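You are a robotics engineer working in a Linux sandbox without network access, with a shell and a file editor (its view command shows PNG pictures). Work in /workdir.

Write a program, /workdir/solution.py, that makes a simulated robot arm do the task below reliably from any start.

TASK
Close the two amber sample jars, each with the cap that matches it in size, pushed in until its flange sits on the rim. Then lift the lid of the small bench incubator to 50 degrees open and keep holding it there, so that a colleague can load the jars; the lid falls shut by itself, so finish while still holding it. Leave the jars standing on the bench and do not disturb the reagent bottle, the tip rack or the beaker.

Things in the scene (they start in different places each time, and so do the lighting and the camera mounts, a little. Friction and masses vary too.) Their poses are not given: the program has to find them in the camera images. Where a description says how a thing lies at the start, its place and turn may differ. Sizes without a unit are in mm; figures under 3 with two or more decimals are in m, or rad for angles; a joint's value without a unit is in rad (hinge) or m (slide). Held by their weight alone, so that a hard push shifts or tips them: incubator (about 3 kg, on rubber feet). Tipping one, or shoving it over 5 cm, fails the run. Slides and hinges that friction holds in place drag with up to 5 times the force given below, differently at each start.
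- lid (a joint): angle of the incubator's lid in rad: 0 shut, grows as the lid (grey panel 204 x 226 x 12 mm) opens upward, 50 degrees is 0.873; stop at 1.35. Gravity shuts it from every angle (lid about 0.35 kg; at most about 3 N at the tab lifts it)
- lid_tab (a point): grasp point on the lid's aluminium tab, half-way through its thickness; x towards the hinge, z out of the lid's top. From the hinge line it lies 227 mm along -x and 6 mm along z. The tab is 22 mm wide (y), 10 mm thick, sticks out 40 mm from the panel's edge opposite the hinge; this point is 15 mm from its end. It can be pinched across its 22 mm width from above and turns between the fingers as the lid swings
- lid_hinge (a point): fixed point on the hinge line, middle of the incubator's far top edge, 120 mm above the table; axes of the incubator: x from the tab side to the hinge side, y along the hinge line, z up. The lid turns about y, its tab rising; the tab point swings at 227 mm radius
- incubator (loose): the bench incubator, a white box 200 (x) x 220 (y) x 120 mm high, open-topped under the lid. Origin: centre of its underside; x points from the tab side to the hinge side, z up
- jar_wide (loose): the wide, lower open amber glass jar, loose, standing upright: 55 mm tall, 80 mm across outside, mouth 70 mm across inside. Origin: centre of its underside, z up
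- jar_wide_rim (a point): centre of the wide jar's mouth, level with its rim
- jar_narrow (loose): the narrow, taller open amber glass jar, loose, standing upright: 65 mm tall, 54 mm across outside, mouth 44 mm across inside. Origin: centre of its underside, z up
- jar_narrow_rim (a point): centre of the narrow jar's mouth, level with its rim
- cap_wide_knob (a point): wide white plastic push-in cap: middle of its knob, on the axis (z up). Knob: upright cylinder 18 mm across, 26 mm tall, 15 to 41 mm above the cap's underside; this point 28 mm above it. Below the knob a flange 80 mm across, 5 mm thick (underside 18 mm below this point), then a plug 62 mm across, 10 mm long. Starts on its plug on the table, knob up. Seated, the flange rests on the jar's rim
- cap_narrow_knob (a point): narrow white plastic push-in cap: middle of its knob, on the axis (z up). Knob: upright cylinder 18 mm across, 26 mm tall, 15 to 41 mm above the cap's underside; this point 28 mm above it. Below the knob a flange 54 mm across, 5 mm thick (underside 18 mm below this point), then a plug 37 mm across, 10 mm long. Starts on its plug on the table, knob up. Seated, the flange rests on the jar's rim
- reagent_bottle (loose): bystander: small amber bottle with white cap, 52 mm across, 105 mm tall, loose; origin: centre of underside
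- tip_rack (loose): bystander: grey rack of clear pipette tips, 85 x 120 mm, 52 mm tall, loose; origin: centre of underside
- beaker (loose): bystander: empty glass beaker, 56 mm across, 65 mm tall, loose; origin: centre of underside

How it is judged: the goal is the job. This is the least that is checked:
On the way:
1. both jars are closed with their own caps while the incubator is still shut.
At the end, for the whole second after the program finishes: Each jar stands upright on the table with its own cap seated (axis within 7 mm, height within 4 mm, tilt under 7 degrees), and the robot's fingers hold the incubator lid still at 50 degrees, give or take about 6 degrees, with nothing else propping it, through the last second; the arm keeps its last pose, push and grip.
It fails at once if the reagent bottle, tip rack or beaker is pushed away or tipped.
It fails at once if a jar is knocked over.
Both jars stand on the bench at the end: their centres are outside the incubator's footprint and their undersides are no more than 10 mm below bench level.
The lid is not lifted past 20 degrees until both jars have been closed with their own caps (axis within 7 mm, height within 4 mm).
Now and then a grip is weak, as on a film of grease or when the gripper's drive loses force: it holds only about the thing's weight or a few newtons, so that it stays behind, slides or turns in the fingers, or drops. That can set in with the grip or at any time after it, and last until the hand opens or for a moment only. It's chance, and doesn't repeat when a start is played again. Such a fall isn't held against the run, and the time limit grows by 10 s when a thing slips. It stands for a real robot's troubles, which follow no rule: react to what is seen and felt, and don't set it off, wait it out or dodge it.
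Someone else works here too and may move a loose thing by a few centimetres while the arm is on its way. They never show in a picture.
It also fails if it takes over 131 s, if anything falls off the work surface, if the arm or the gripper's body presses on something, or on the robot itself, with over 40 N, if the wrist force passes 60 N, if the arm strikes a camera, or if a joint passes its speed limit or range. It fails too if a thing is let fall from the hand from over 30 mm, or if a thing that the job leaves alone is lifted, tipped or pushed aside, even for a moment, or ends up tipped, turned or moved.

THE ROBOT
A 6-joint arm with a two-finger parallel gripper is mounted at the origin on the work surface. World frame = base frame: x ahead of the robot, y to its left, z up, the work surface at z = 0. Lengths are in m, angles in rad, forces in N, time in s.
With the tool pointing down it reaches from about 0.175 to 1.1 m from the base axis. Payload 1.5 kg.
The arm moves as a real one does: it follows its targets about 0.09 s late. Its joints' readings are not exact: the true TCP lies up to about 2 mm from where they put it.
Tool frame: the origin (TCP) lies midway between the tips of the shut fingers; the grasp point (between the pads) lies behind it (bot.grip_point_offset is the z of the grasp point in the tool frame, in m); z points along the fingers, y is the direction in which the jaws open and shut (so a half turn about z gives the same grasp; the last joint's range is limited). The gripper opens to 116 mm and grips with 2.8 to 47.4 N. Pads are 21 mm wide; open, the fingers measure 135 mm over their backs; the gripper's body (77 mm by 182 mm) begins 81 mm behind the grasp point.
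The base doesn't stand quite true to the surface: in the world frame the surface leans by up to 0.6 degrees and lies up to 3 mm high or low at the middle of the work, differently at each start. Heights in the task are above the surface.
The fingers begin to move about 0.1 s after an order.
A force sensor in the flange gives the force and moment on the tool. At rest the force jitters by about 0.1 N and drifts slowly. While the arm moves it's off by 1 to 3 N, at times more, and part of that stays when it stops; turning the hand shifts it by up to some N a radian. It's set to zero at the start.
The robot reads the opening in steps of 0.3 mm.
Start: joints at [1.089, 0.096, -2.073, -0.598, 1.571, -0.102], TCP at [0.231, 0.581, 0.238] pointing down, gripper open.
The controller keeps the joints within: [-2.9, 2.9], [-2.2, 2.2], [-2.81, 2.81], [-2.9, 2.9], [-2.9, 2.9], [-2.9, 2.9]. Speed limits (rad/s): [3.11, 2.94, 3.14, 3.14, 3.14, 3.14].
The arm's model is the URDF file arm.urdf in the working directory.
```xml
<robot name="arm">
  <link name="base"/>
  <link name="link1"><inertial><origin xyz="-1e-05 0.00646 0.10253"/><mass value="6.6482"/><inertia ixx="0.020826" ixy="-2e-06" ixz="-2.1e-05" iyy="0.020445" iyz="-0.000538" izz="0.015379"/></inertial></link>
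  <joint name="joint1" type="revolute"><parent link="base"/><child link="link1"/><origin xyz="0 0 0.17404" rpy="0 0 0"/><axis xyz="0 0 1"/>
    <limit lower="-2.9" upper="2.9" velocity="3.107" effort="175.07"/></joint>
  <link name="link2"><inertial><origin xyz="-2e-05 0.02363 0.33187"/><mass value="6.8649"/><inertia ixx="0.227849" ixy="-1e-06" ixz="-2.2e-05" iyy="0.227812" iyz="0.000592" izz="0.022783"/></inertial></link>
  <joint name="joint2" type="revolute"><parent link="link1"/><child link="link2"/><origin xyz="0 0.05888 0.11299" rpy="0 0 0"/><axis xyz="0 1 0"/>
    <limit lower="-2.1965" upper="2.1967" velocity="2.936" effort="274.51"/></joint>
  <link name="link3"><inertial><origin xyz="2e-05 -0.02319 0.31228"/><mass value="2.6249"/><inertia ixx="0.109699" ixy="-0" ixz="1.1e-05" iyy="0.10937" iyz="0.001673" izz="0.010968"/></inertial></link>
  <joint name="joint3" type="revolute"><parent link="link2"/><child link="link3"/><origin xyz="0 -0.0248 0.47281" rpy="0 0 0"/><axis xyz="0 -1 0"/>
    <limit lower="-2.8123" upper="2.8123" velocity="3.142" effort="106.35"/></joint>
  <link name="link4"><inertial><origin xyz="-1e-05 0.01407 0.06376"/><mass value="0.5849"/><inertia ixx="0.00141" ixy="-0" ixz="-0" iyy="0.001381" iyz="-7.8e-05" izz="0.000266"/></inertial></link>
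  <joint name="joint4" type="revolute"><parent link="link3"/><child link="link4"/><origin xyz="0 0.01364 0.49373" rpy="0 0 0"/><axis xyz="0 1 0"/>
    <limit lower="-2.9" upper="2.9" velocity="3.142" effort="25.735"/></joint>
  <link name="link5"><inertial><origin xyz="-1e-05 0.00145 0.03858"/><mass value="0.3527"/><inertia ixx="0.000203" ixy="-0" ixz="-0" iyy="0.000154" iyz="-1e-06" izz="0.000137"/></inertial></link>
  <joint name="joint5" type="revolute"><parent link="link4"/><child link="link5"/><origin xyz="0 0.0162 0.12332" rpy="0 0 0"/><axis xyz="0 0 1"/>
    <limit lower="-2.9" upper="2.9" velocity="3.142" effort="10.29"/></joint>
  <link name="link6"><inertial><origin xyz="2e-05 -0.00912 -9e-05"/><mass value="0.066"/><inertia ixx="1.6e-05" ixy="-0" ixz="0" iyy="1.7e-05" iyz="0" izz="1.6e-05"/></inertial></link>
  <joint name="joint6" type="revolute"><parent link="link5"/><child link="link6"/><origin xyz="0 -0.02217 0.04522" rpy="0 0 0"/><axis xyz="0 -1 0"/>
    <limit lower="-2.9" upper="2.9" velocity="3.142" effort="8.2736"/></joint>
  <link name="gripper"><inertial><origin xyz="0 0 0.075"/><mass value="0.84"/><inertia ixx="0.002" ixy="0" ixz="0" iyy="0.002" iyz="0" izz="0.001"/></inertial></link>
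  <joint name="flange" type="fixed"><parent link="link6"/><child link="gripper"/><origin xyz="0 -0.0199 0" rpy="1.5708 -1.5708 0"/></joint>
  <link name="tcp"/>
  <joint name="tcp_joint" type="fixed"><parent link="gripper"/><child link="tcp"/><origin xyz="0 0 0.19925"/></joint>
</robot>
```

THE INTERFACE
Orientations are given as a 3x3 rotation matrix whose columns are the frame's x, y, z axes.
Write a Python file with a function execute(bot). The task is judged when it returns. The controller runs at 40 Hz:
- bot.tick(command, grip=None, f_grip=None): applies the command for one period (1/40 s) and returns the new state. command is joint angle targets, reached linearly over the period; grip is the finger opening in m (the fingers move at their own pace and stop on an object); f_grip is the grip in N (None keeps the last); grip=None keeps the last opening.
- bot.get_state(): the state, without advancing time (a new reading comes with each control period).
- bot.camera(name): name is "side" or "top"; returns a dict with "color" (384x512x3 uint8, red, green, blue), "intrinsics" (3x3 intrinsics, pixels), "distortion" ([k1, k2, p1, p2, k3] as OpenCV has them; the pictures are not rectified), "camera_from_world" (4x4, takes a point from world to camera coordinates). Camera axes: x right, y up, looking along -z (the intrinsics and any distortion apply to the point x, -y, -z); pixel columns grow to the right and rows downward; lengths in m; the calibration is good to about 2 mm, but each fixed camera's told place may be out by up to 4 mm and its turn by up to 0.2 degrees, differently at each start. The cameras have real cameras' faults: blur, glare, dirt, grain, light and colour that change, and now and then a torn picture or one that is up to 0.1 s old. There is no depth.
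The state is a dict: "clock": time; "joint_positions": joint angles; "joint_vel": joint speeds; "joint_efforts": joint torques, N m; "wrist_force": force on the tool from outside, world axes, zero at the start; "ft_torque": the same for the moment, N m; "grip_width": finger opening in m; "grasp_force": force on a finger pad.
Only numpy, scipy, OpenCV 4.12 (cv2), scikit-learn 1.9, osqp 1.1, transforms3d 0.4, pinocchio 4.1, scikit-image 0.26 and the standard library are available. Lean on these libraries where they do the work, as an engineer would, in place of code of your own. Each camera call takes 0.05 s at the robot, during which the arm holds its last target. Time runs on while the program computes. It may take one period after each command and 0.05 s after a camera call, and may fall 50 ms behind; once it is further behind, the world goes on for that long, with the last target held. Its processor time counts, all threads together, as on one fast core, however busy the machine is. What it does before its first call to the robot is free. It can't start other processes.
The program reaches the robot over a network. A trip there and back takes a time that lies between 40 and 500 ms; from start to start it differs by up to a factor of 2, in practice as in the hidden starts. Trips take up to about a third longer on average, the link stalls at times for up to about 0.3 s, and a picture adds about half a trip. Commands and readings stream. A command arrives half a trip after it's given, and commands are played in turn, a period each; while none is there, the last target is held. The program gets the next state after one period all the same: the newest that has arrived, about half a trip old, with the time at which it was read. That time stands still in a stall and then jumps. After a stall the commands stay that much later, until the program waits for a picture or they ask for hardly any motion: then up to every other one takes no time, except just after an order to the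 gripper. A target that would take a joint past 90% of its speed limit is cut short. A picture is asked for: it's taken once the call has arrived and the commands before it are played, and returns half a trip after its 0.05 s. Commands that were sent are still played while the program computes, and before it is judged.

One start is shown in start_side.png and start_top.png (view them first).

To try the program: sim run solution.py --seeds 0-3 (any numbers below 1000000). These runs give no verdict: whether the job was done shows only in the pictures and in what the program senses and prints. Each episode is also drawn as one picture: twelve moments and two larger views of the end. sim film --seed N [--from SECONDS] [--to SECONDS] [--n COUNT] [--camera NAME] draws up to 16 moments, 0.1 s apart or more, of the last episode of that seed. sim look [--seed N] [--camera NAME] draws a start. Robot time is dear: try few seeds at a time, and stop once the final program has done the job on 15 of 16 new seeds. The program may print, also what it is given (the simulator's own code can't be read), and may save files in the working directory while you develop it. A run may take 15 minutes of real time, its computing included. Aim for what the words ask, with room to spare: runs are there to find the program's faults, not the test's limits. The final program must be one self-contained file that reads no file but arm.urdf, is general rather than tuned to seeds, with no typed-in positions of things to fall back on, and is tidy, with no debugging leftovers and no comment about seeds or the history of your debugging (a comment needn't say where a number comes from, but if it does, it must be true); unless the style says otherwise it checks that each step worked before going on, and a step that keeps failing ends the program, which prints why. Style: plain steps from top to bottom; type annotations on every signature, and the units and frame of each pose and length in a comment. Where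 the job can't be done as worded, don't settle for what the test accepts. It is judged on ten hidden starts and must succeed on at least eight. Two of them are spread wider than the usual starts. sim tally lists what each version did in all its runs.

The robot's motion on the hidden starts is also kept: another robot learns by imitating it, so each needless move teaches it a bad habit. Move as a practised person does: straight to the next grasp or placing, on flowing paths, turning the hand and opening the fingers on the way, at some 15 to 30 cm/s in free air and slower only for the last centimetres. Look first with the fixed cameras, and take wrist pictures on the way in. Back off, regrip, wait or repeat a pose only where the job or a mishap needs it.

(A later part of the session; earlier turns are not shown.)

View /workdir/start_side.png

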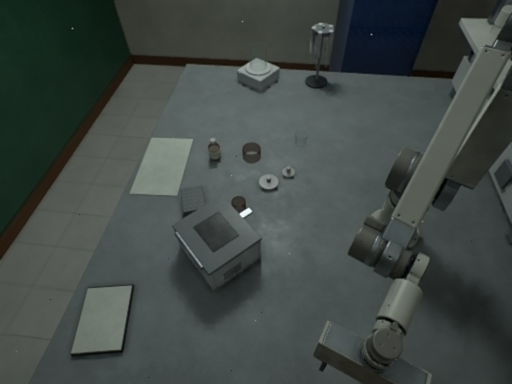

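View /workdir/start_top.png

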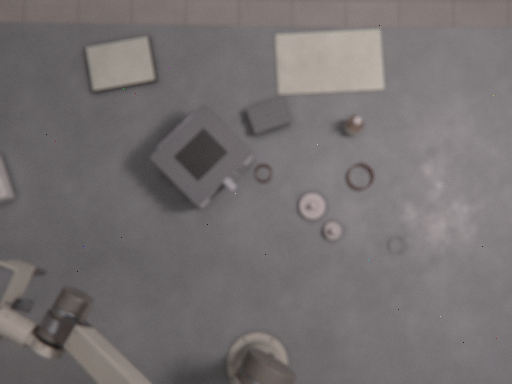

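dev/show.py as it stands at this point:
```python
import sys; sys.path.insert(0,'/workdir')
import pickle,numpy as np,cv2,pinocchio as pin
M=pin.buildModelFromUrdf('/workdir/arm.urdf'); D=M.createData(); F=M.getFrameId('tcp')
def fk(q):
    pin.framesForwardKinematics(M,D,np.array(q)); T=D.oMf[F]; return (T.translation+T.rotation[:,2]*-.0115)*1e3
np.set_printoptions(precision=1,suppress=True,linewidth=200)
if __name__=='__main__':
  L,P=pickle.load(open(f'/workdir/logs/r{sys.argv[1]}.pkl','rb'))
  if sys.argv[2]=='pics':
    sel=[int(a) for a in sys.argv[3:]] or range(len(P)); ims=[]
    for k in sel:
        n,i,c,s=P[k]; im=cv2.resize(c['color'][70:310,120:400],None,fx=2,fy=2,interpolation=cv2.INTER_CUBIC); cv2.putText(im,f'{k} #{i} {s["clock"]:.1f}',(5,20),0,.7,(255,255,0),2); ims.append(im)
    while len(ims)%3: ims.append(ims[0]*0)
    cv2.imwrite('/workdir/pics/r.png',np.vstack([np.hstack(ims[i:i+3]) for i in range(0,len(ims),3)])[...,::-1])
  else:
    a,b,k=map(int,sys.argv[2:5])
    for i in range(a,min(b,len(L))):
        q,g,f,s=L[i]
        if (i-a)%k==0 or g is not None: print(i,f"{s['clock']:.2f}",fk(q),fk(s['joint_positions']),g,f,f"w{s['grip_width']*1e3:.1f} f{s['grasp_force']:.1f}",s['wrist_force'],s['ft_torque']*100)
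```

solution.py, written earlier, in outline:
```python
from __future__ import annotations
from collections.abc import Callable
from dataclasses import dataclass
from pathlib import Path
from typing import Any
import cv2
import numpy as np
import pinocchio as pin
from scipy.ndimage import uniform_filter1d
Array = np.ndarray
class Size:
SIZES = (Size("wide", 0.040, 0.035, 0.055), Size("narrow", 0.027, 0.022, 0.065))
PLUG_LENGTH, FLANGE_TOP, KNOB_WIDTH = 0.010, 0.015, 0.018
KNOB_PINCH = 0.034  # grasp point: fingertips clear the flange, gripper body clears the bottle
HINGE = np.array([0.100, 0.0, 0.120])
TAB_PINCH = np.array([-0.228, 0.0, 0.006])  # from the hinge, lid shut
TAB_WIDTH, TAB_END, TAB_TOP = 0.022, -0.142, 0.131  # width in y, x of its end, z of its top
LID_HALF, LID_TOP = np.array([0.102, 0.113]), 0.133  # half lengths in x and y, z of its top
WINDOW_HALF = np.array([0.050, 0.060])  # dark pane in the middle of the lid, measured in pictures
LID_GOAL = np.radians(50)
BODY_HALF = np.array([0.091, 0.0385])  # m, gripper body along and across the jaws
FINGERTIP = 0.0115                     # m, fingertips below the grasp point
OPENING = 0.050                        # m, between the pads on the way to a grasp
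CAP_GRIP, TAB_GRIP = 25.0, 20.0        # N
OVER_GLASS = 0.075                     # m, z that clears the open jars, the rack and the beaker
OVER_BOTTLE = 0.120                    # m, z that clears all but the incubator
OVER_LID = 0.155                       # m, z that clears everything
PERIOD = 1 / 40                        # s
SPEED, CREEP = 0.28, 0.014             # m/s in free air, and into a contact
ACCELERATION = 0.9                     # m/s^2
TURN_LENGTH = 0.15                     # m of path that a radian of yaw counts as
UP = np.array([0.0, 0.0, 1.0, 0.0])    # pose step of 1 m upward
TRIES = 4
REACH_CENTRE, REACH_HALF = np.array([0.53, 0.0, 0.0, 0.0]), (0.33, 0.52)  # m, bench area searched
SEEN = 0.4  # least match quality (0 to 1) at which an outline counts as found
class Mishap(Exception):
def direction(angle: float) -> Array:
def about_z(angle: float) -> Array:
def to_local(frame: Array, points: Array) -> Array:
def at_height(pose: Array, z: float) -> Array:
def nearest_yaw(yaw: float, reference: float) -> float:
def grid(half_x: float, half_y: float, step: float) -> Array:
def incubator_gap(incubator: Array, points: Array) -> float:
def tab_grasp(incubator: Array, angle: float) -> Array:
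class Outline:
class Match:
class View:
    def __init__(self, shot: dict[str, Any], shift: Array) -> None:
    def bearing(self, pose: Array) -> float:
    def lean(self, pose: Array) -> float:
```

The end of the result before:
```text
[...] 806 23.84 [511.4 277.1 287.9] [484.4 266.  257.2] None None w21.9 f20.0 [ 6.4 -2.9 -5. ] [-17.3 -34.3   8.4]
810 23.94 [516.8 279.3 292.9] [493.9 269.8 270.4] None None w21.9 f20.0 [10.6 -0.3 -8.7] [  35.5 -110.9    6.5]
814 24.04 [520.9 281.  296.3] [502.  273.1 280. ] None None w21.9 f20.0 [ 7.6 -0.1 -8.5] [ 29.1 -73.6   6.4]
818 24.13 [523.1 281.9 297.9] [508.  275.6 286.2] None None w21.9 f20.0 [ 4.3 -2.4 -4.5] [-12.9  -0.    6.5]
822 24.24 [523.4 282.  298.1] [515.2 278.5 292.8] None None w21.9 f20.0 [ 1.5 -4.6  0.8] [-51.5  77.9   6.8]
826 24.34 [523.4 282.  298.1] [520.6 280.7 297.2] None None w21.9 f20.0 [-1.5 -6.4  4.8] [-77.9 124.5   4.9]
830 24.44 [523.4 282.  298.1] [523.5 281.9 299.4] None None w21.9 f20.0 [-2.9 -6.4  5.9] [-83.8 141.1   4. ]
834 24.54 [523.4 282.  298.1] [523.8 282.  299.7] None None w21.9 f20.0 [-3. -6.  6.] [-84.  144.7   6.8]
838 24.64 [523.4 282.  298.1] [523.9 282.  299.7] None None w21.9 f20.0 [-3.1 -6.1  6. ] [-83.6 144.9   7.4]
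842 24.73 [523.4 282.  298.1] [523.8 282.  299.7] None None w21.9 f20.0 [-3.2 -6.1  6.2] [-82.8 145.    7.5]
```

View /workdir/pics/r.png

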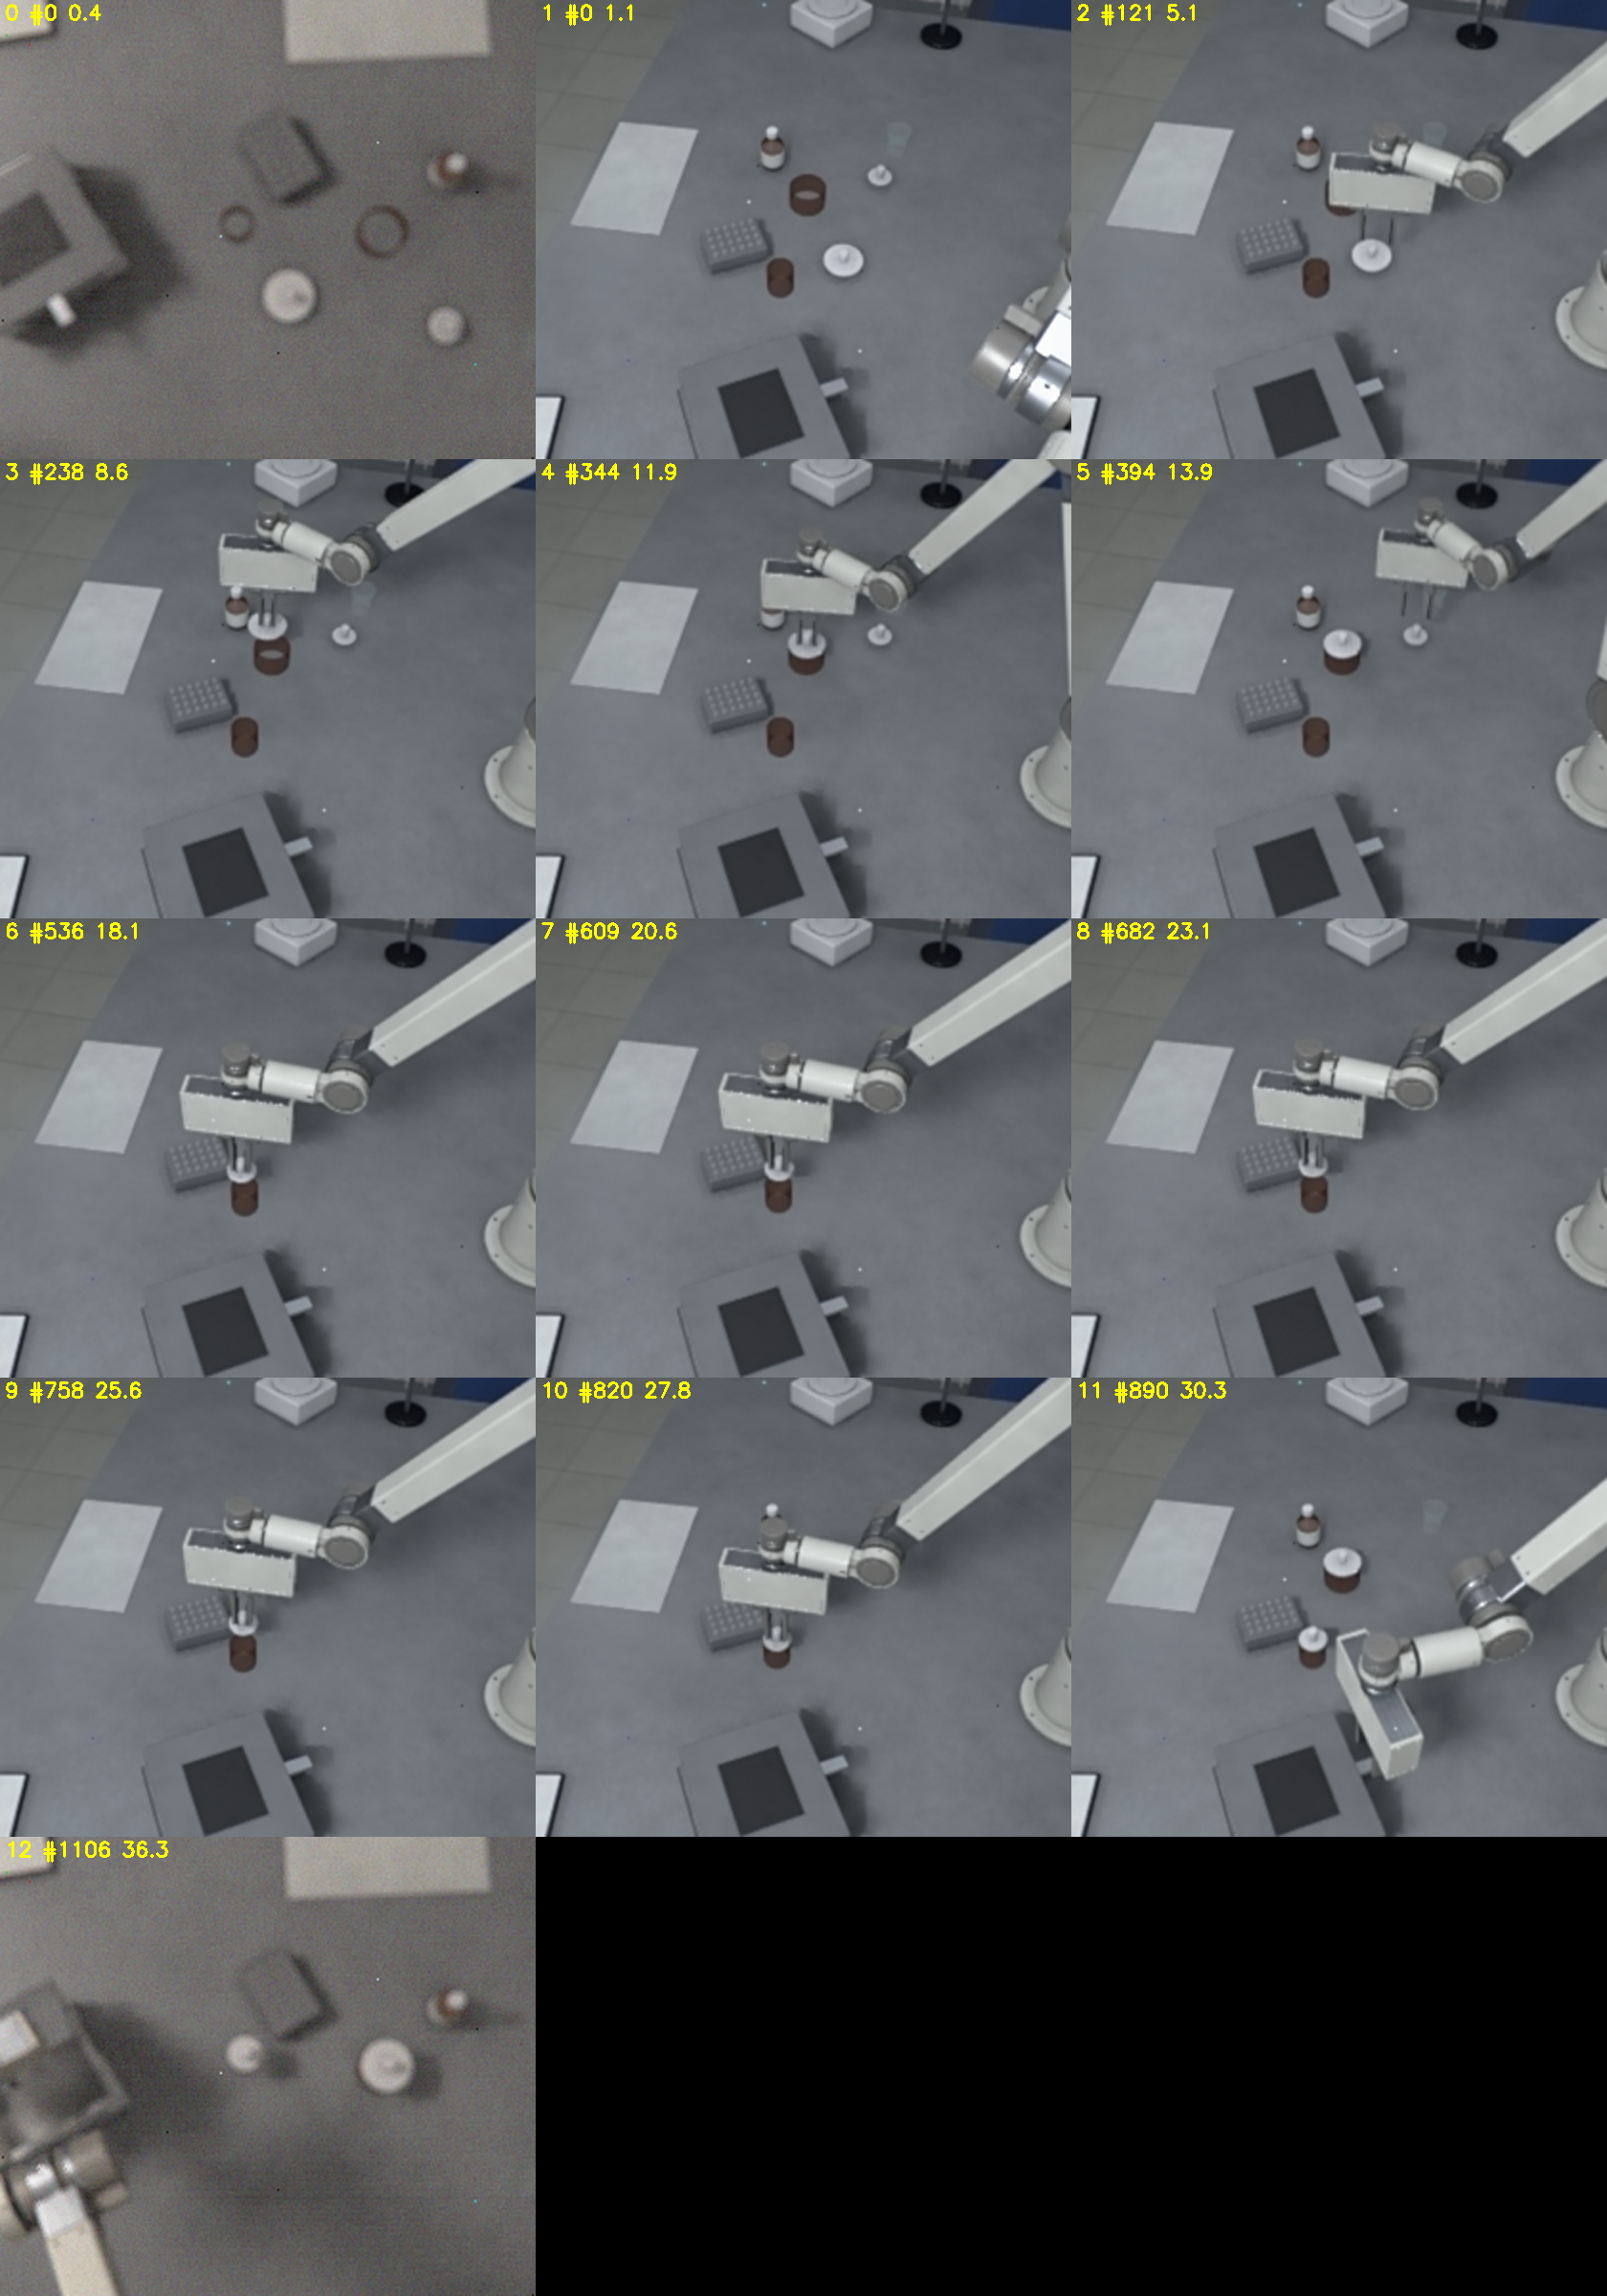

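```bash
cd /workdir; cat > dev/replay.py <<'E'
import sys; sys.path.insert(0,'/workdir')
import solution as S, pickle, numpy as np, cv2
np.set_printoptions(precision=1,suppress=True,linewidth=200)
class B:
    grip_point_offset=-.0115
    def __init__(s,P): s.P=P; s.k=0; s.st=P[0][3]
    def camera(s,n): assert s.P[s.k][0]==n; s.k+=1; s.st=s.P[s.k-1][3]; return s.P[s.k-1][2]
    def get_state(s): return s.st
def tile(shot,v,items,c,r=20,k=8):
    K=shot['intrinsics']; im=cv2.undistort(shot['color'],K,shot['distortion']); c=np.round(c).astype(int)
    im=cv2.resize(im[c[1]-r:c[1]+r,c[0]-r:c[0]+r],None,fx=k,fy=k,interpolation=cv2.INTER_CUBIC)
    for o,p,col in items:
        for u in v.project(o,p)[1]: cv2.circle(im,tuple(((u-c+r+.5)*k-.5).round().astype(int)),1,col,-1)
    return im
if __name__=='__main__':
  T=[]
  for seed in sys.argv[1:]:
    L,P=pickle.load(open(f'/workdir/logs/r{seed}.pkl','rb')); b=B(P); arm=S.Arm(b); sc=S.Scene(b); sc.survey(); print(seed,'shift',sc.shift['side']*1e3)
    order=S.shortest_order(arm,sc); grasps=[]
    for i in range(1,len(L)):
        if L[i][3]['grasp_force']>10>=L[i-1][3]['grasp_force'] and L[i][3]['grip_width']<.02: b.st=L[i][3]; grasps.append((i,arm.pose()))
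    for k in range(2,len(P)):
        n,i,shot,st=P[k]; b.st=st; hand=arm.pose(); g=[x for x in grasps if x[0]<i]
        if n!='side' or not g or not .015<st['grip_width']<.019 or hand[2]<.11: continue
        size=order[min(len(g),2)-1]; v=S.View(shot,sc.shift['side']); off=(sc.cap[size]-g[-1][1])[:3]; j=S.direction(hand[3]); off[:2]-=j*(off[:2]@j)
        if np.abs(off[:2]).max()>.006: off[:2]=0
        e=np.append(hand[:3]+off,0); o=S.cap_outline(size,v,e); m=v.search(o,e,.018); jo=S.jar_outline(size,v,sc.jar[size]); jm=v.search(jo,sc.jar[size],.003)
        print(k,size.name,'off',off*1e3,'held-exp',(m.pose-e)[:2]*1e3,round(m.quality,2),'jar',(jm.pose-sc.jar[size])[:2]*1e3,round(jm.quality,2))
        T.append(tile(shot,v,[(o,m.pose,(0,255,0)),(jo,jm.pose,(255,255,0))],v.project(o,e)[1].mean(0)+[0,6]))
  while len(T)%5: T.append(T[0]*0)
  cv2.imwrite('/workdir/pics/r.png',np.vstack([np.hstack(T[i:i+5]) for i in range(0,len(T),5)])[...,::-1])
E
python dev/replay.py 0 1 2; python dev/show.py 2 430 480 4
cat > dev/lag.py <<'E'
import pickle,numpy as np,sys
np.set_printoptions(precision=3,suppress=True,linewidth=200)
for seed in sys.argv[1:]:
  L,P=pickle.load(open(f'/workdir/logs/r{seed}.pkl','rb')); cuts=sorted({p[1] for p in P})
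  for a,b in zip(cuts,cuts[1:]):
    if b-a<60: continue
    Q=np.array([l[0] for l in L[a:b]]); Y=np.array([l[3]['joint_positions'] for l in L[a:b]]); t=np.array([l[3]['clock'] for l in L[a:b]]); tc=np.arange(b-a)/40; t=t-np.median(t-tc); out=[]
    for j in range(6):
        if np.ptp(Q[:,j])<.1: out.append('      -      ');continue
        ds=np.arange(.1,.7,.002); e=[np.std(np.interp(t-d,tc,Q[:,j])-Y[:,j]) for d in ds]; out.append(f'{ds[np.argmin(e)]:.3f} ({min(e)*1e3:4.1f})')
    print(seed,a,b,*out)
E
python dev/lag.py 0 1 2
```

View /workdir/pics/r.png

```text
0 shift [3.5 0.7]
3 wide off [ -0.    0.7 -33.3] held-exp [2.7 3.1] 0.68 jar [ 0.2 -1.7] 0.61
6 narrow off [  0.   -0.4 -33.3] held-exp [1.3 2.3] 0.53 jar [-0.3  0.2] 0.73
1 shift [-0.7  4.6]
3 wide off [ -0.    0.3 -33. ] held-exp [-1.4  2.1] 0.62 jar [ 0.2 -1.1] 0.62
6 narrow off [  0.1  -0.4 -32.7] held-exp [-1.6  2.8] 0.42 jar [ 0.2 -1. ] 0.56
2 shift [-0.2 -3. ]
3 wide off [  0.    0.  -33.4] held-exp [ 9.9 -0.7] 0.68 jar [ 0.4 -1.9] 0.64
6 narrow off [  0.   -0.5 -33.5] held-exp [4.1 2.8] 0.62 jar [ 0.7 -2. ] 0.62
7 narrow off [  0.   -0.5 -33.5] held-exp [6.1 1.2] 0.61 jar [ 6.  -8.8] 0.59
8 narrow off [  0.   -0.5 -33.5] held-exp [6.7 1. ] 0.62 jar [ 5.4 -7.2] 0.66
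9 narrow off [  0.   -0.5 -33.5] held-exp [6.7 0.3] 0.62 jar [ 5.  -6.5] 0.69
430 14.88 [ 411.6 -311.    34. ] [ 411.5 -311.1   34.9] None None w49.9 f0.0 [ 0.2  0.4 -0.8] [ 1.6  0.2 -0.2]
434 14.97 [ 411.6 -311.    34. ] [ 411.5 -311.    33.4] None None w49.0 f0.0 [0.1 0.4 0.8] [-0.3 -0.2  2. ]
438 15.07 [ 411.6 -311.    34. ] [ 411.7 -311.1   33.5] None None w37.9 f0.0 [0.1 0.7 0.4] [-0.5 -1.2 -0.3]
442 15.18 [ 411.6 -311.    34. ] [ 411.7 -311.1   33.5] None None w24.9 f0.0 [-0.2  0.8  0. ] [-0.3  0.4 -0.3]
446 15.28 [ 411.6 -311.    34. ] [ 411.7 -311.1   33.5] None None w17.2 f25.0 [0.1 0.6 0. ] [-0.9  0.1  1.5]
450 15.37 [ 411.6 -311.    36.6] [ 411.7 -311.1   33.5] None None w17.2 f25.0 [0.1 0.7 0.2] [-2.  -1.3  0.5]
454 15.47 [ 411.6 -311.    47.7] [ 411.8 -311.1   33.6] None None w17.2 f25.0 [-0.   0.7  0.1] [0.7 1.1 2.2]
458 15.55 [ 411.6 -311.    67.7] [ 411.9 -311.2   33.9] None None w17.2 f25.0 [0.  0.8 0.1] [-0.4  0.2  0.4]
462 15.68 [ 411.6 -311.    95. ] [ 412.  -311.3   34.2] None None w17.2 f25.0 [ 0.1  0.9 -0. ] [0.2 0.4 0.1]
466 15.77 [ 412.6 -308.9  122.6] [ 412.1 -311.4   34.5] None None w17.2 f25.0 [ 0.   1.3 -0.2] [0.3 2.1 1.9]
470 15.87 [ 417.5 -298.3  142.4] [ 412.3 -311.6   38.2] None None w17.2 f25.0 [ 0.2  0.9 -0.7] [-2.3 -0.9  0.8]
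474 15.97 [ 426.7 -278.4  152.3] [ 411.  -310.4   50.3] None None w17.2 f25.0 [ 0.8  0.2 -1.7] [0.3 0.8 0.2]
478 16.07 [ 438.3 -253.2  153.5] [ 410.7 -310.1   70. ] None None w17.2 f25.0 [ 0.7  0.8 -1.6] [ 0.2 -0.9  1.7]
0 0 106 0.302 ( 0.5) 0.312 ( 2.0) 0.304 ( 1.0) 0.294 ( 0.6)       -       0.298 ( 2.0)
0 106 235 0.318 ( 1.9) 0.302 ( 4.0) 0.306 ( 1.3) 0.294 ( 3.4)       -       0.290 ( 1.2)
0 235 320       -       0.294 ( 1.7)       -       0.286 ( 1.7)       -             -      
0 369 477 0.304 ( 0.6) 0.310 ( 3.8) 0.316 ( 1.3) 0.304 ( 3.5)       -       0.296 ( 0.8)
0 477 559       -       0.300 ( 1.7)       -       0.294 ( 1.1)       -             -      
0 559 644 0.318 ( 1.4) 0.304 ( 0.9) 0.318 ( 2.3) 0.304 ( 4.9)       -       0.300 ( 1.5)
0 644 845       -       0.312 ( 1.7) 0.346 ( 2.1) 0.298 ( 1.9)       -             -      
1 0 147 0.332 ( 0.6) 0.346 ( 2.4) 0.350 ( 2.7) 0.328 ( 0.4)       -       0.332 ( 0.9)
1 147 249       -       0.342 ( 4.9) 0.346 ( 1.5) 0.334 ( 2.6)       -             -      
1 249 337       -       0.324 ( 1.9)       -       0.320 ( 1.6)       -             -      
1 391 499 0.338 ( 0.6) 0.340 ( 4.5) 0.350 ( 1.2) 0.334 ( 3.3)       -       0.330 ( 0.6)
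1 499 589       -       0.326 ( 1.7)       -       0.320 ( 1.5)       -             -      
1 589 662 0.360 ( 1.2) 0.334 ( 1.2) 0.348 ( 2.3) 0.336 ( 4.9)       -       0.334 ( 2.8)
1 662 730       -             -             -       0.322 ( 1.8)       -             -      
1 730 800       -             -             -       0.342 ( 2.2)       -             -      
1 800 870       -             -             -       0.344 ( 2.2)       -             -      
2 0 121 0.484 ( 0.6) 0.496 ( 2.4) 0.498 ( 2.9) 0.476 ( 0.4)       -       0.480 ( 1.0)
2 121 238 0.484 ( 2.3) 0.488 ( 4.8) 0.486 ( 2.2) 0.484 ( 3.2)       -       0.480 ( 0.6)
2 238 344       -       0.488 ( 1.2)       -       0.472 ( 1.9)       -             -      
2 394 536 0.484 ( 0.8) 0.490 ( 3.7) 0.542 ( 2.5) 0.486 ( 3.1)       -       0.480 ( 0.8)
2 536 609       -       0.484 ( 3.1)       -       0.486 ( 3.7)       -             -      
2 609 682       -       0.488 ( 1.7)       -       0.502 ( 3.8)       -             -      
2 682 758       -       0.504 ( 1.7)       -       0.504 ( 3.8)       -             -      
2 758 820       -       0.496 ( 1.2)       -       0.488 ( 2.6)       -             -      
2 820 890 0.526 ( 0.8) 0.504 ( 3.4) 0.546 ( 2.3) 0.488 ( 4.4)       -       0.524 ( 3.4)
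2 890 1106       -       0.498 ( 2.4) 0.566 ( 3.6) 0.494 ( 5.3)       -             -
```

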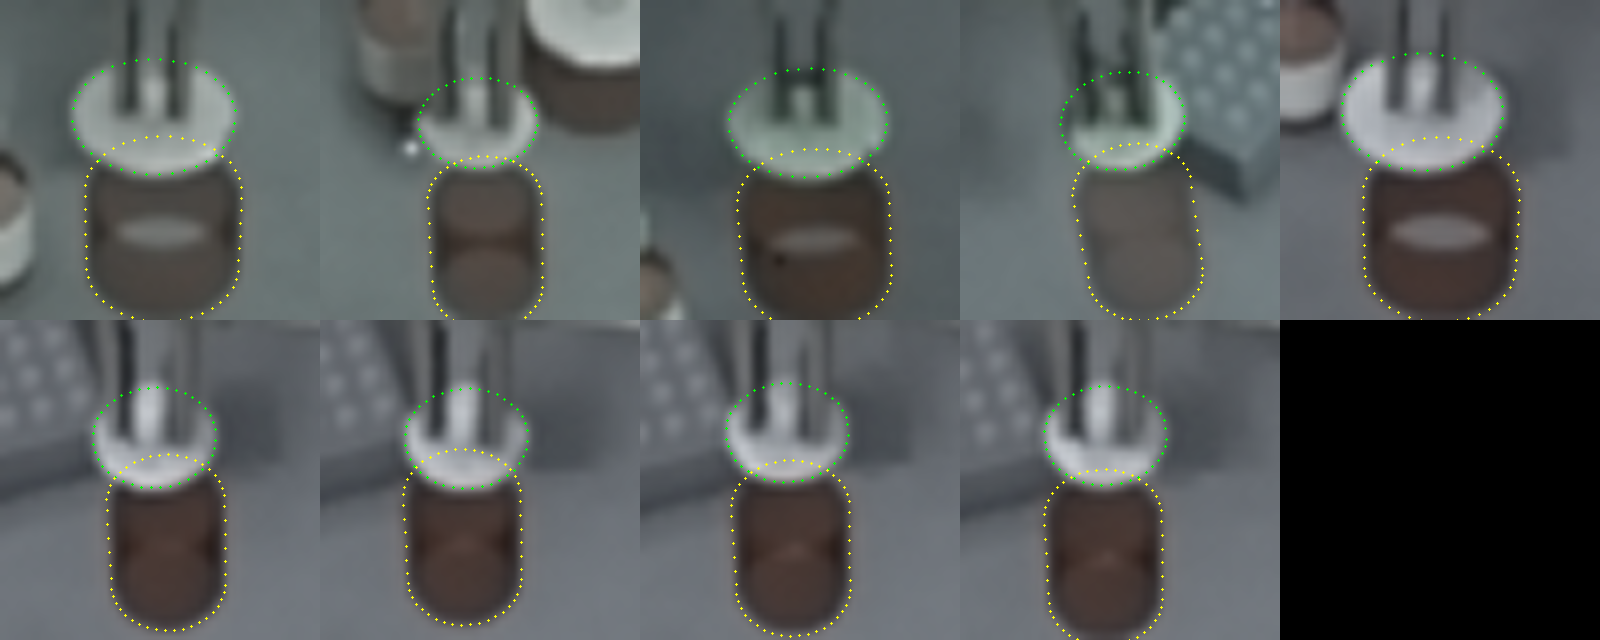

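```bash
cd /workdir; python dev/show.py 2 222 340 6; cat > dev/lag2.py <<'E'
import pickle,numpy as np,sys,cv2
sys.path.insert(0,'dev'); from show import fk
rows=[]
for seed,a,b,d in [(0,106,320,.29),(1,391,589,.325),(2,121,344,.478),(0,644,845,.295)]:
  L,P=pickle.load(open(f'/workdir/logs/r{seed}.pkl','rb')); cuts=sorted({a,b}|{p[1] for p in P if a<p[1]<b})
  for p in P: 
      if a<p[1]<b: print(seed,p[1],fk(L[p[1]-1][0]),fk(p[3]['joint_positions']),p[3]['clock'],L[p[1]][3]['clock'])
  E=[];V=[];X=[]
  for u,w in zip(cuts,cuts[1:]):
    Q=np.array([l[0] for l in L[u:w]]); Y=np.array([l[3]['joint_positions'] for l in L[u:w]]); t=np.array([l[3]['clock'] for l in L[u:w]]); tc=np.arange(w-u)/40; t=t-np.median(t-tc)
    R=np.array([np.interp(t-d,tc,Q[:,j]) for j in range(6)]).T; E.append(Y-R); V.append(np.gradient(R,axis=0)*40); X.append([fk(y)-fk(r) for y,r in zip(Y,R)])
  E=np.vstack(E);V=np.vstack(V);X=np.vstack(X); ims=[]
  for j in range(5):
    im=np.full((260,400,3),255,np.uint8); x=np.linspace(0,399,len(E))
    for k in range(-3,4): cv2.line(im,(0,130+k*40),(400,130+k*40),(200,200,200) if k else (0,0,0))
    cs=[(E[:,j]*1e4,(255,0,0)),(np.tanh(V[:,j]/.3)*120,(0,0,255))] if j<4 else [(X[:,0]*20,(0,0,255)),(X[:,1]*20,(0,160,0)),(X[:,2]*20,(255,0,0))]
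    for y,c in cs: cv2.polylines(im,[np.c_[x,130-y].astype(np.int32)],False,c,1,cv2.LINE_AA)
    cv2.putText(im,f'j{j+1} err 4mrad/div (blue), vel(red)' if j<4 else 'xyz 2mm/div',(5,15),0,.45,(0,0,0)); ims.append(im)
  rows.append(np.hstack(ims))
cv2.imwrite('pics/r.png',np.vstack(rows))
E
python dev/lag2.py
```

View /workdir/pics/r.png

```text
222 7.62 [ 553.  -198.2  146.7] [486.2 -88.3 153.4] None None w17.2 f25.0 [0.  0.9 0.4] [9.4 4.5 0.7]
228 7.78 [ 558.3 -206.8  131. ] [ 508.8 -123.9  161.4] None None w17.2 f25.0 [-0.5  1.8 -1.1] [0.3 2.8 2.8]
234 7.92 [ 558.3 -206.8  128.5] [ 530.  -159.9  159. ] None None w17.2 f25.0 [-0.7  0.5 -0.3] [ 1.2  4.5 -0.3]
240 8.72 [ 556.  -207.3  128.3] [ 558.8 -208.1  130.5] None None w17.2 f25.0 [ 0.3  0.2 -1. ] [-0.7  1.5 -0.6]
246 8.87 [ 549.6 -208.7  112.3] [ 558.2 -207.8  129.2] None None w17.2 f25.0 [ 0.6  0.4 -0.3] [-0.3  0.3  0.8]
252 9.02 [ 548.9 -208.9   94.3] [ 558.2 -207.8  128.8] None None w17.2 f25.0 [ 0.6  0.3 -0.6] [-0.9  0.2  0.6]
258 9.17 [ 548.9 -208.9   91.1] [ 557.2 -207.3  127.9] None None w17.2 f25.0 [ 0.8 -0.5 -0.6] [ 0.3 -0.7 -0.2]
264 9.32 [ 548.9 -208.9   89. ] [ 552.8 -206.2  118.9] None None w17.2 f25.0 [-0.1  0.3  0.7] [-0.9  1.4  1. ]
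270 9.47 [ 548.9 -208.9   86.9] [ 548.7 -205.4   96.3] None None w17.2 f25.0 [ 0.4  0.8 -1.6] [1.  3.1 1.7]
276 9.62 [ 548.9 -208.9   84.8] [ 548.2 -206.5   89.5] None None w17.2 f25.0 [-0.1  0.6 -0.8] [0.9 0.3 0.4]
282 9.76 [ 548.9 -208.9   84.5] [ 548.8 -208.    90. ] None None w17.2 f25.0 [-0.   0.6 -0.4] [-0.2 -0.6  0.3]
288 9.92 [ 548.9 -208.9   83.3] [ 548.8 -208.6   87.8] None None w17.2 f25.0 [-0.   0.2 -1. ] [-0.2  2.   1.6]
294 10.07 [ 548.9 -208.9   81.2] [ 548.7 -208.8   85.3] None None w17.2 f25.0 [ 0.1  0.3 -0.4] [0.4 0.4 0.9]
300 10.21 [ 548.9 -208.9   79.1] [ 548.6 -208.7   84. ] None None w17.2 f25.0 [ 0.2  0.4 -1. ] [-0.4  1.   0.7]
306 10.36 [ 548.9 -208.9   79. ] [ 548.9 -208.9   84.1] None None w17.2 f25.0 [ 0.4  0.2 -0.7] [ 0.5 -0.1  0.2]
312 10.53 [ 548.9 -208.9   77.6] [ 549.  -208.9   81.7] None None w17.2 f25.0 [ 0.   0.5 -1. ] [0.1 1.1 0.6]
318 10.68 [ 548.9 -208.9   75.5] [ 549.  -208.9   79.5] None None w17.2 f25.0 [ 0.7  0.9 -0.7] [0.2 0.4 2.5]
324 10.82 [ 548.9 -208.9   73.8] [ 549.  -208.9   78.9] None None w17.2 f25.0 [ 0.6  0.3 -0.5] [-0.2  0.5  1. ]
330 10.96 [ 548.9 -208.9   73.8] [ 549.4 -209.1   78.6] None None w17.2 f25.0 [ 0.6  0.1 -0.5] [-0.6  0.1 -0. ]
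336 11.11 [ 548.9 -208.9   72.3] [ 550.  -209.5   77.2] 0.05 25.0 w17.2 f25.0 [-1.7  1.4 10.3] [12.5 44.9 -1. ]
0 235 [ 588.7 -244.1  128.4] [ 590.2 -243.2  130.8] 7.5417 7.5667
1 499 [680.5  20.  138.1] [679.8  20.6 138.7] 15.925 16.0083
2 238 [ 558.3 -206.8  128.5] [ 559.2 -208.3  131. ] 8.6417 8.6583
```

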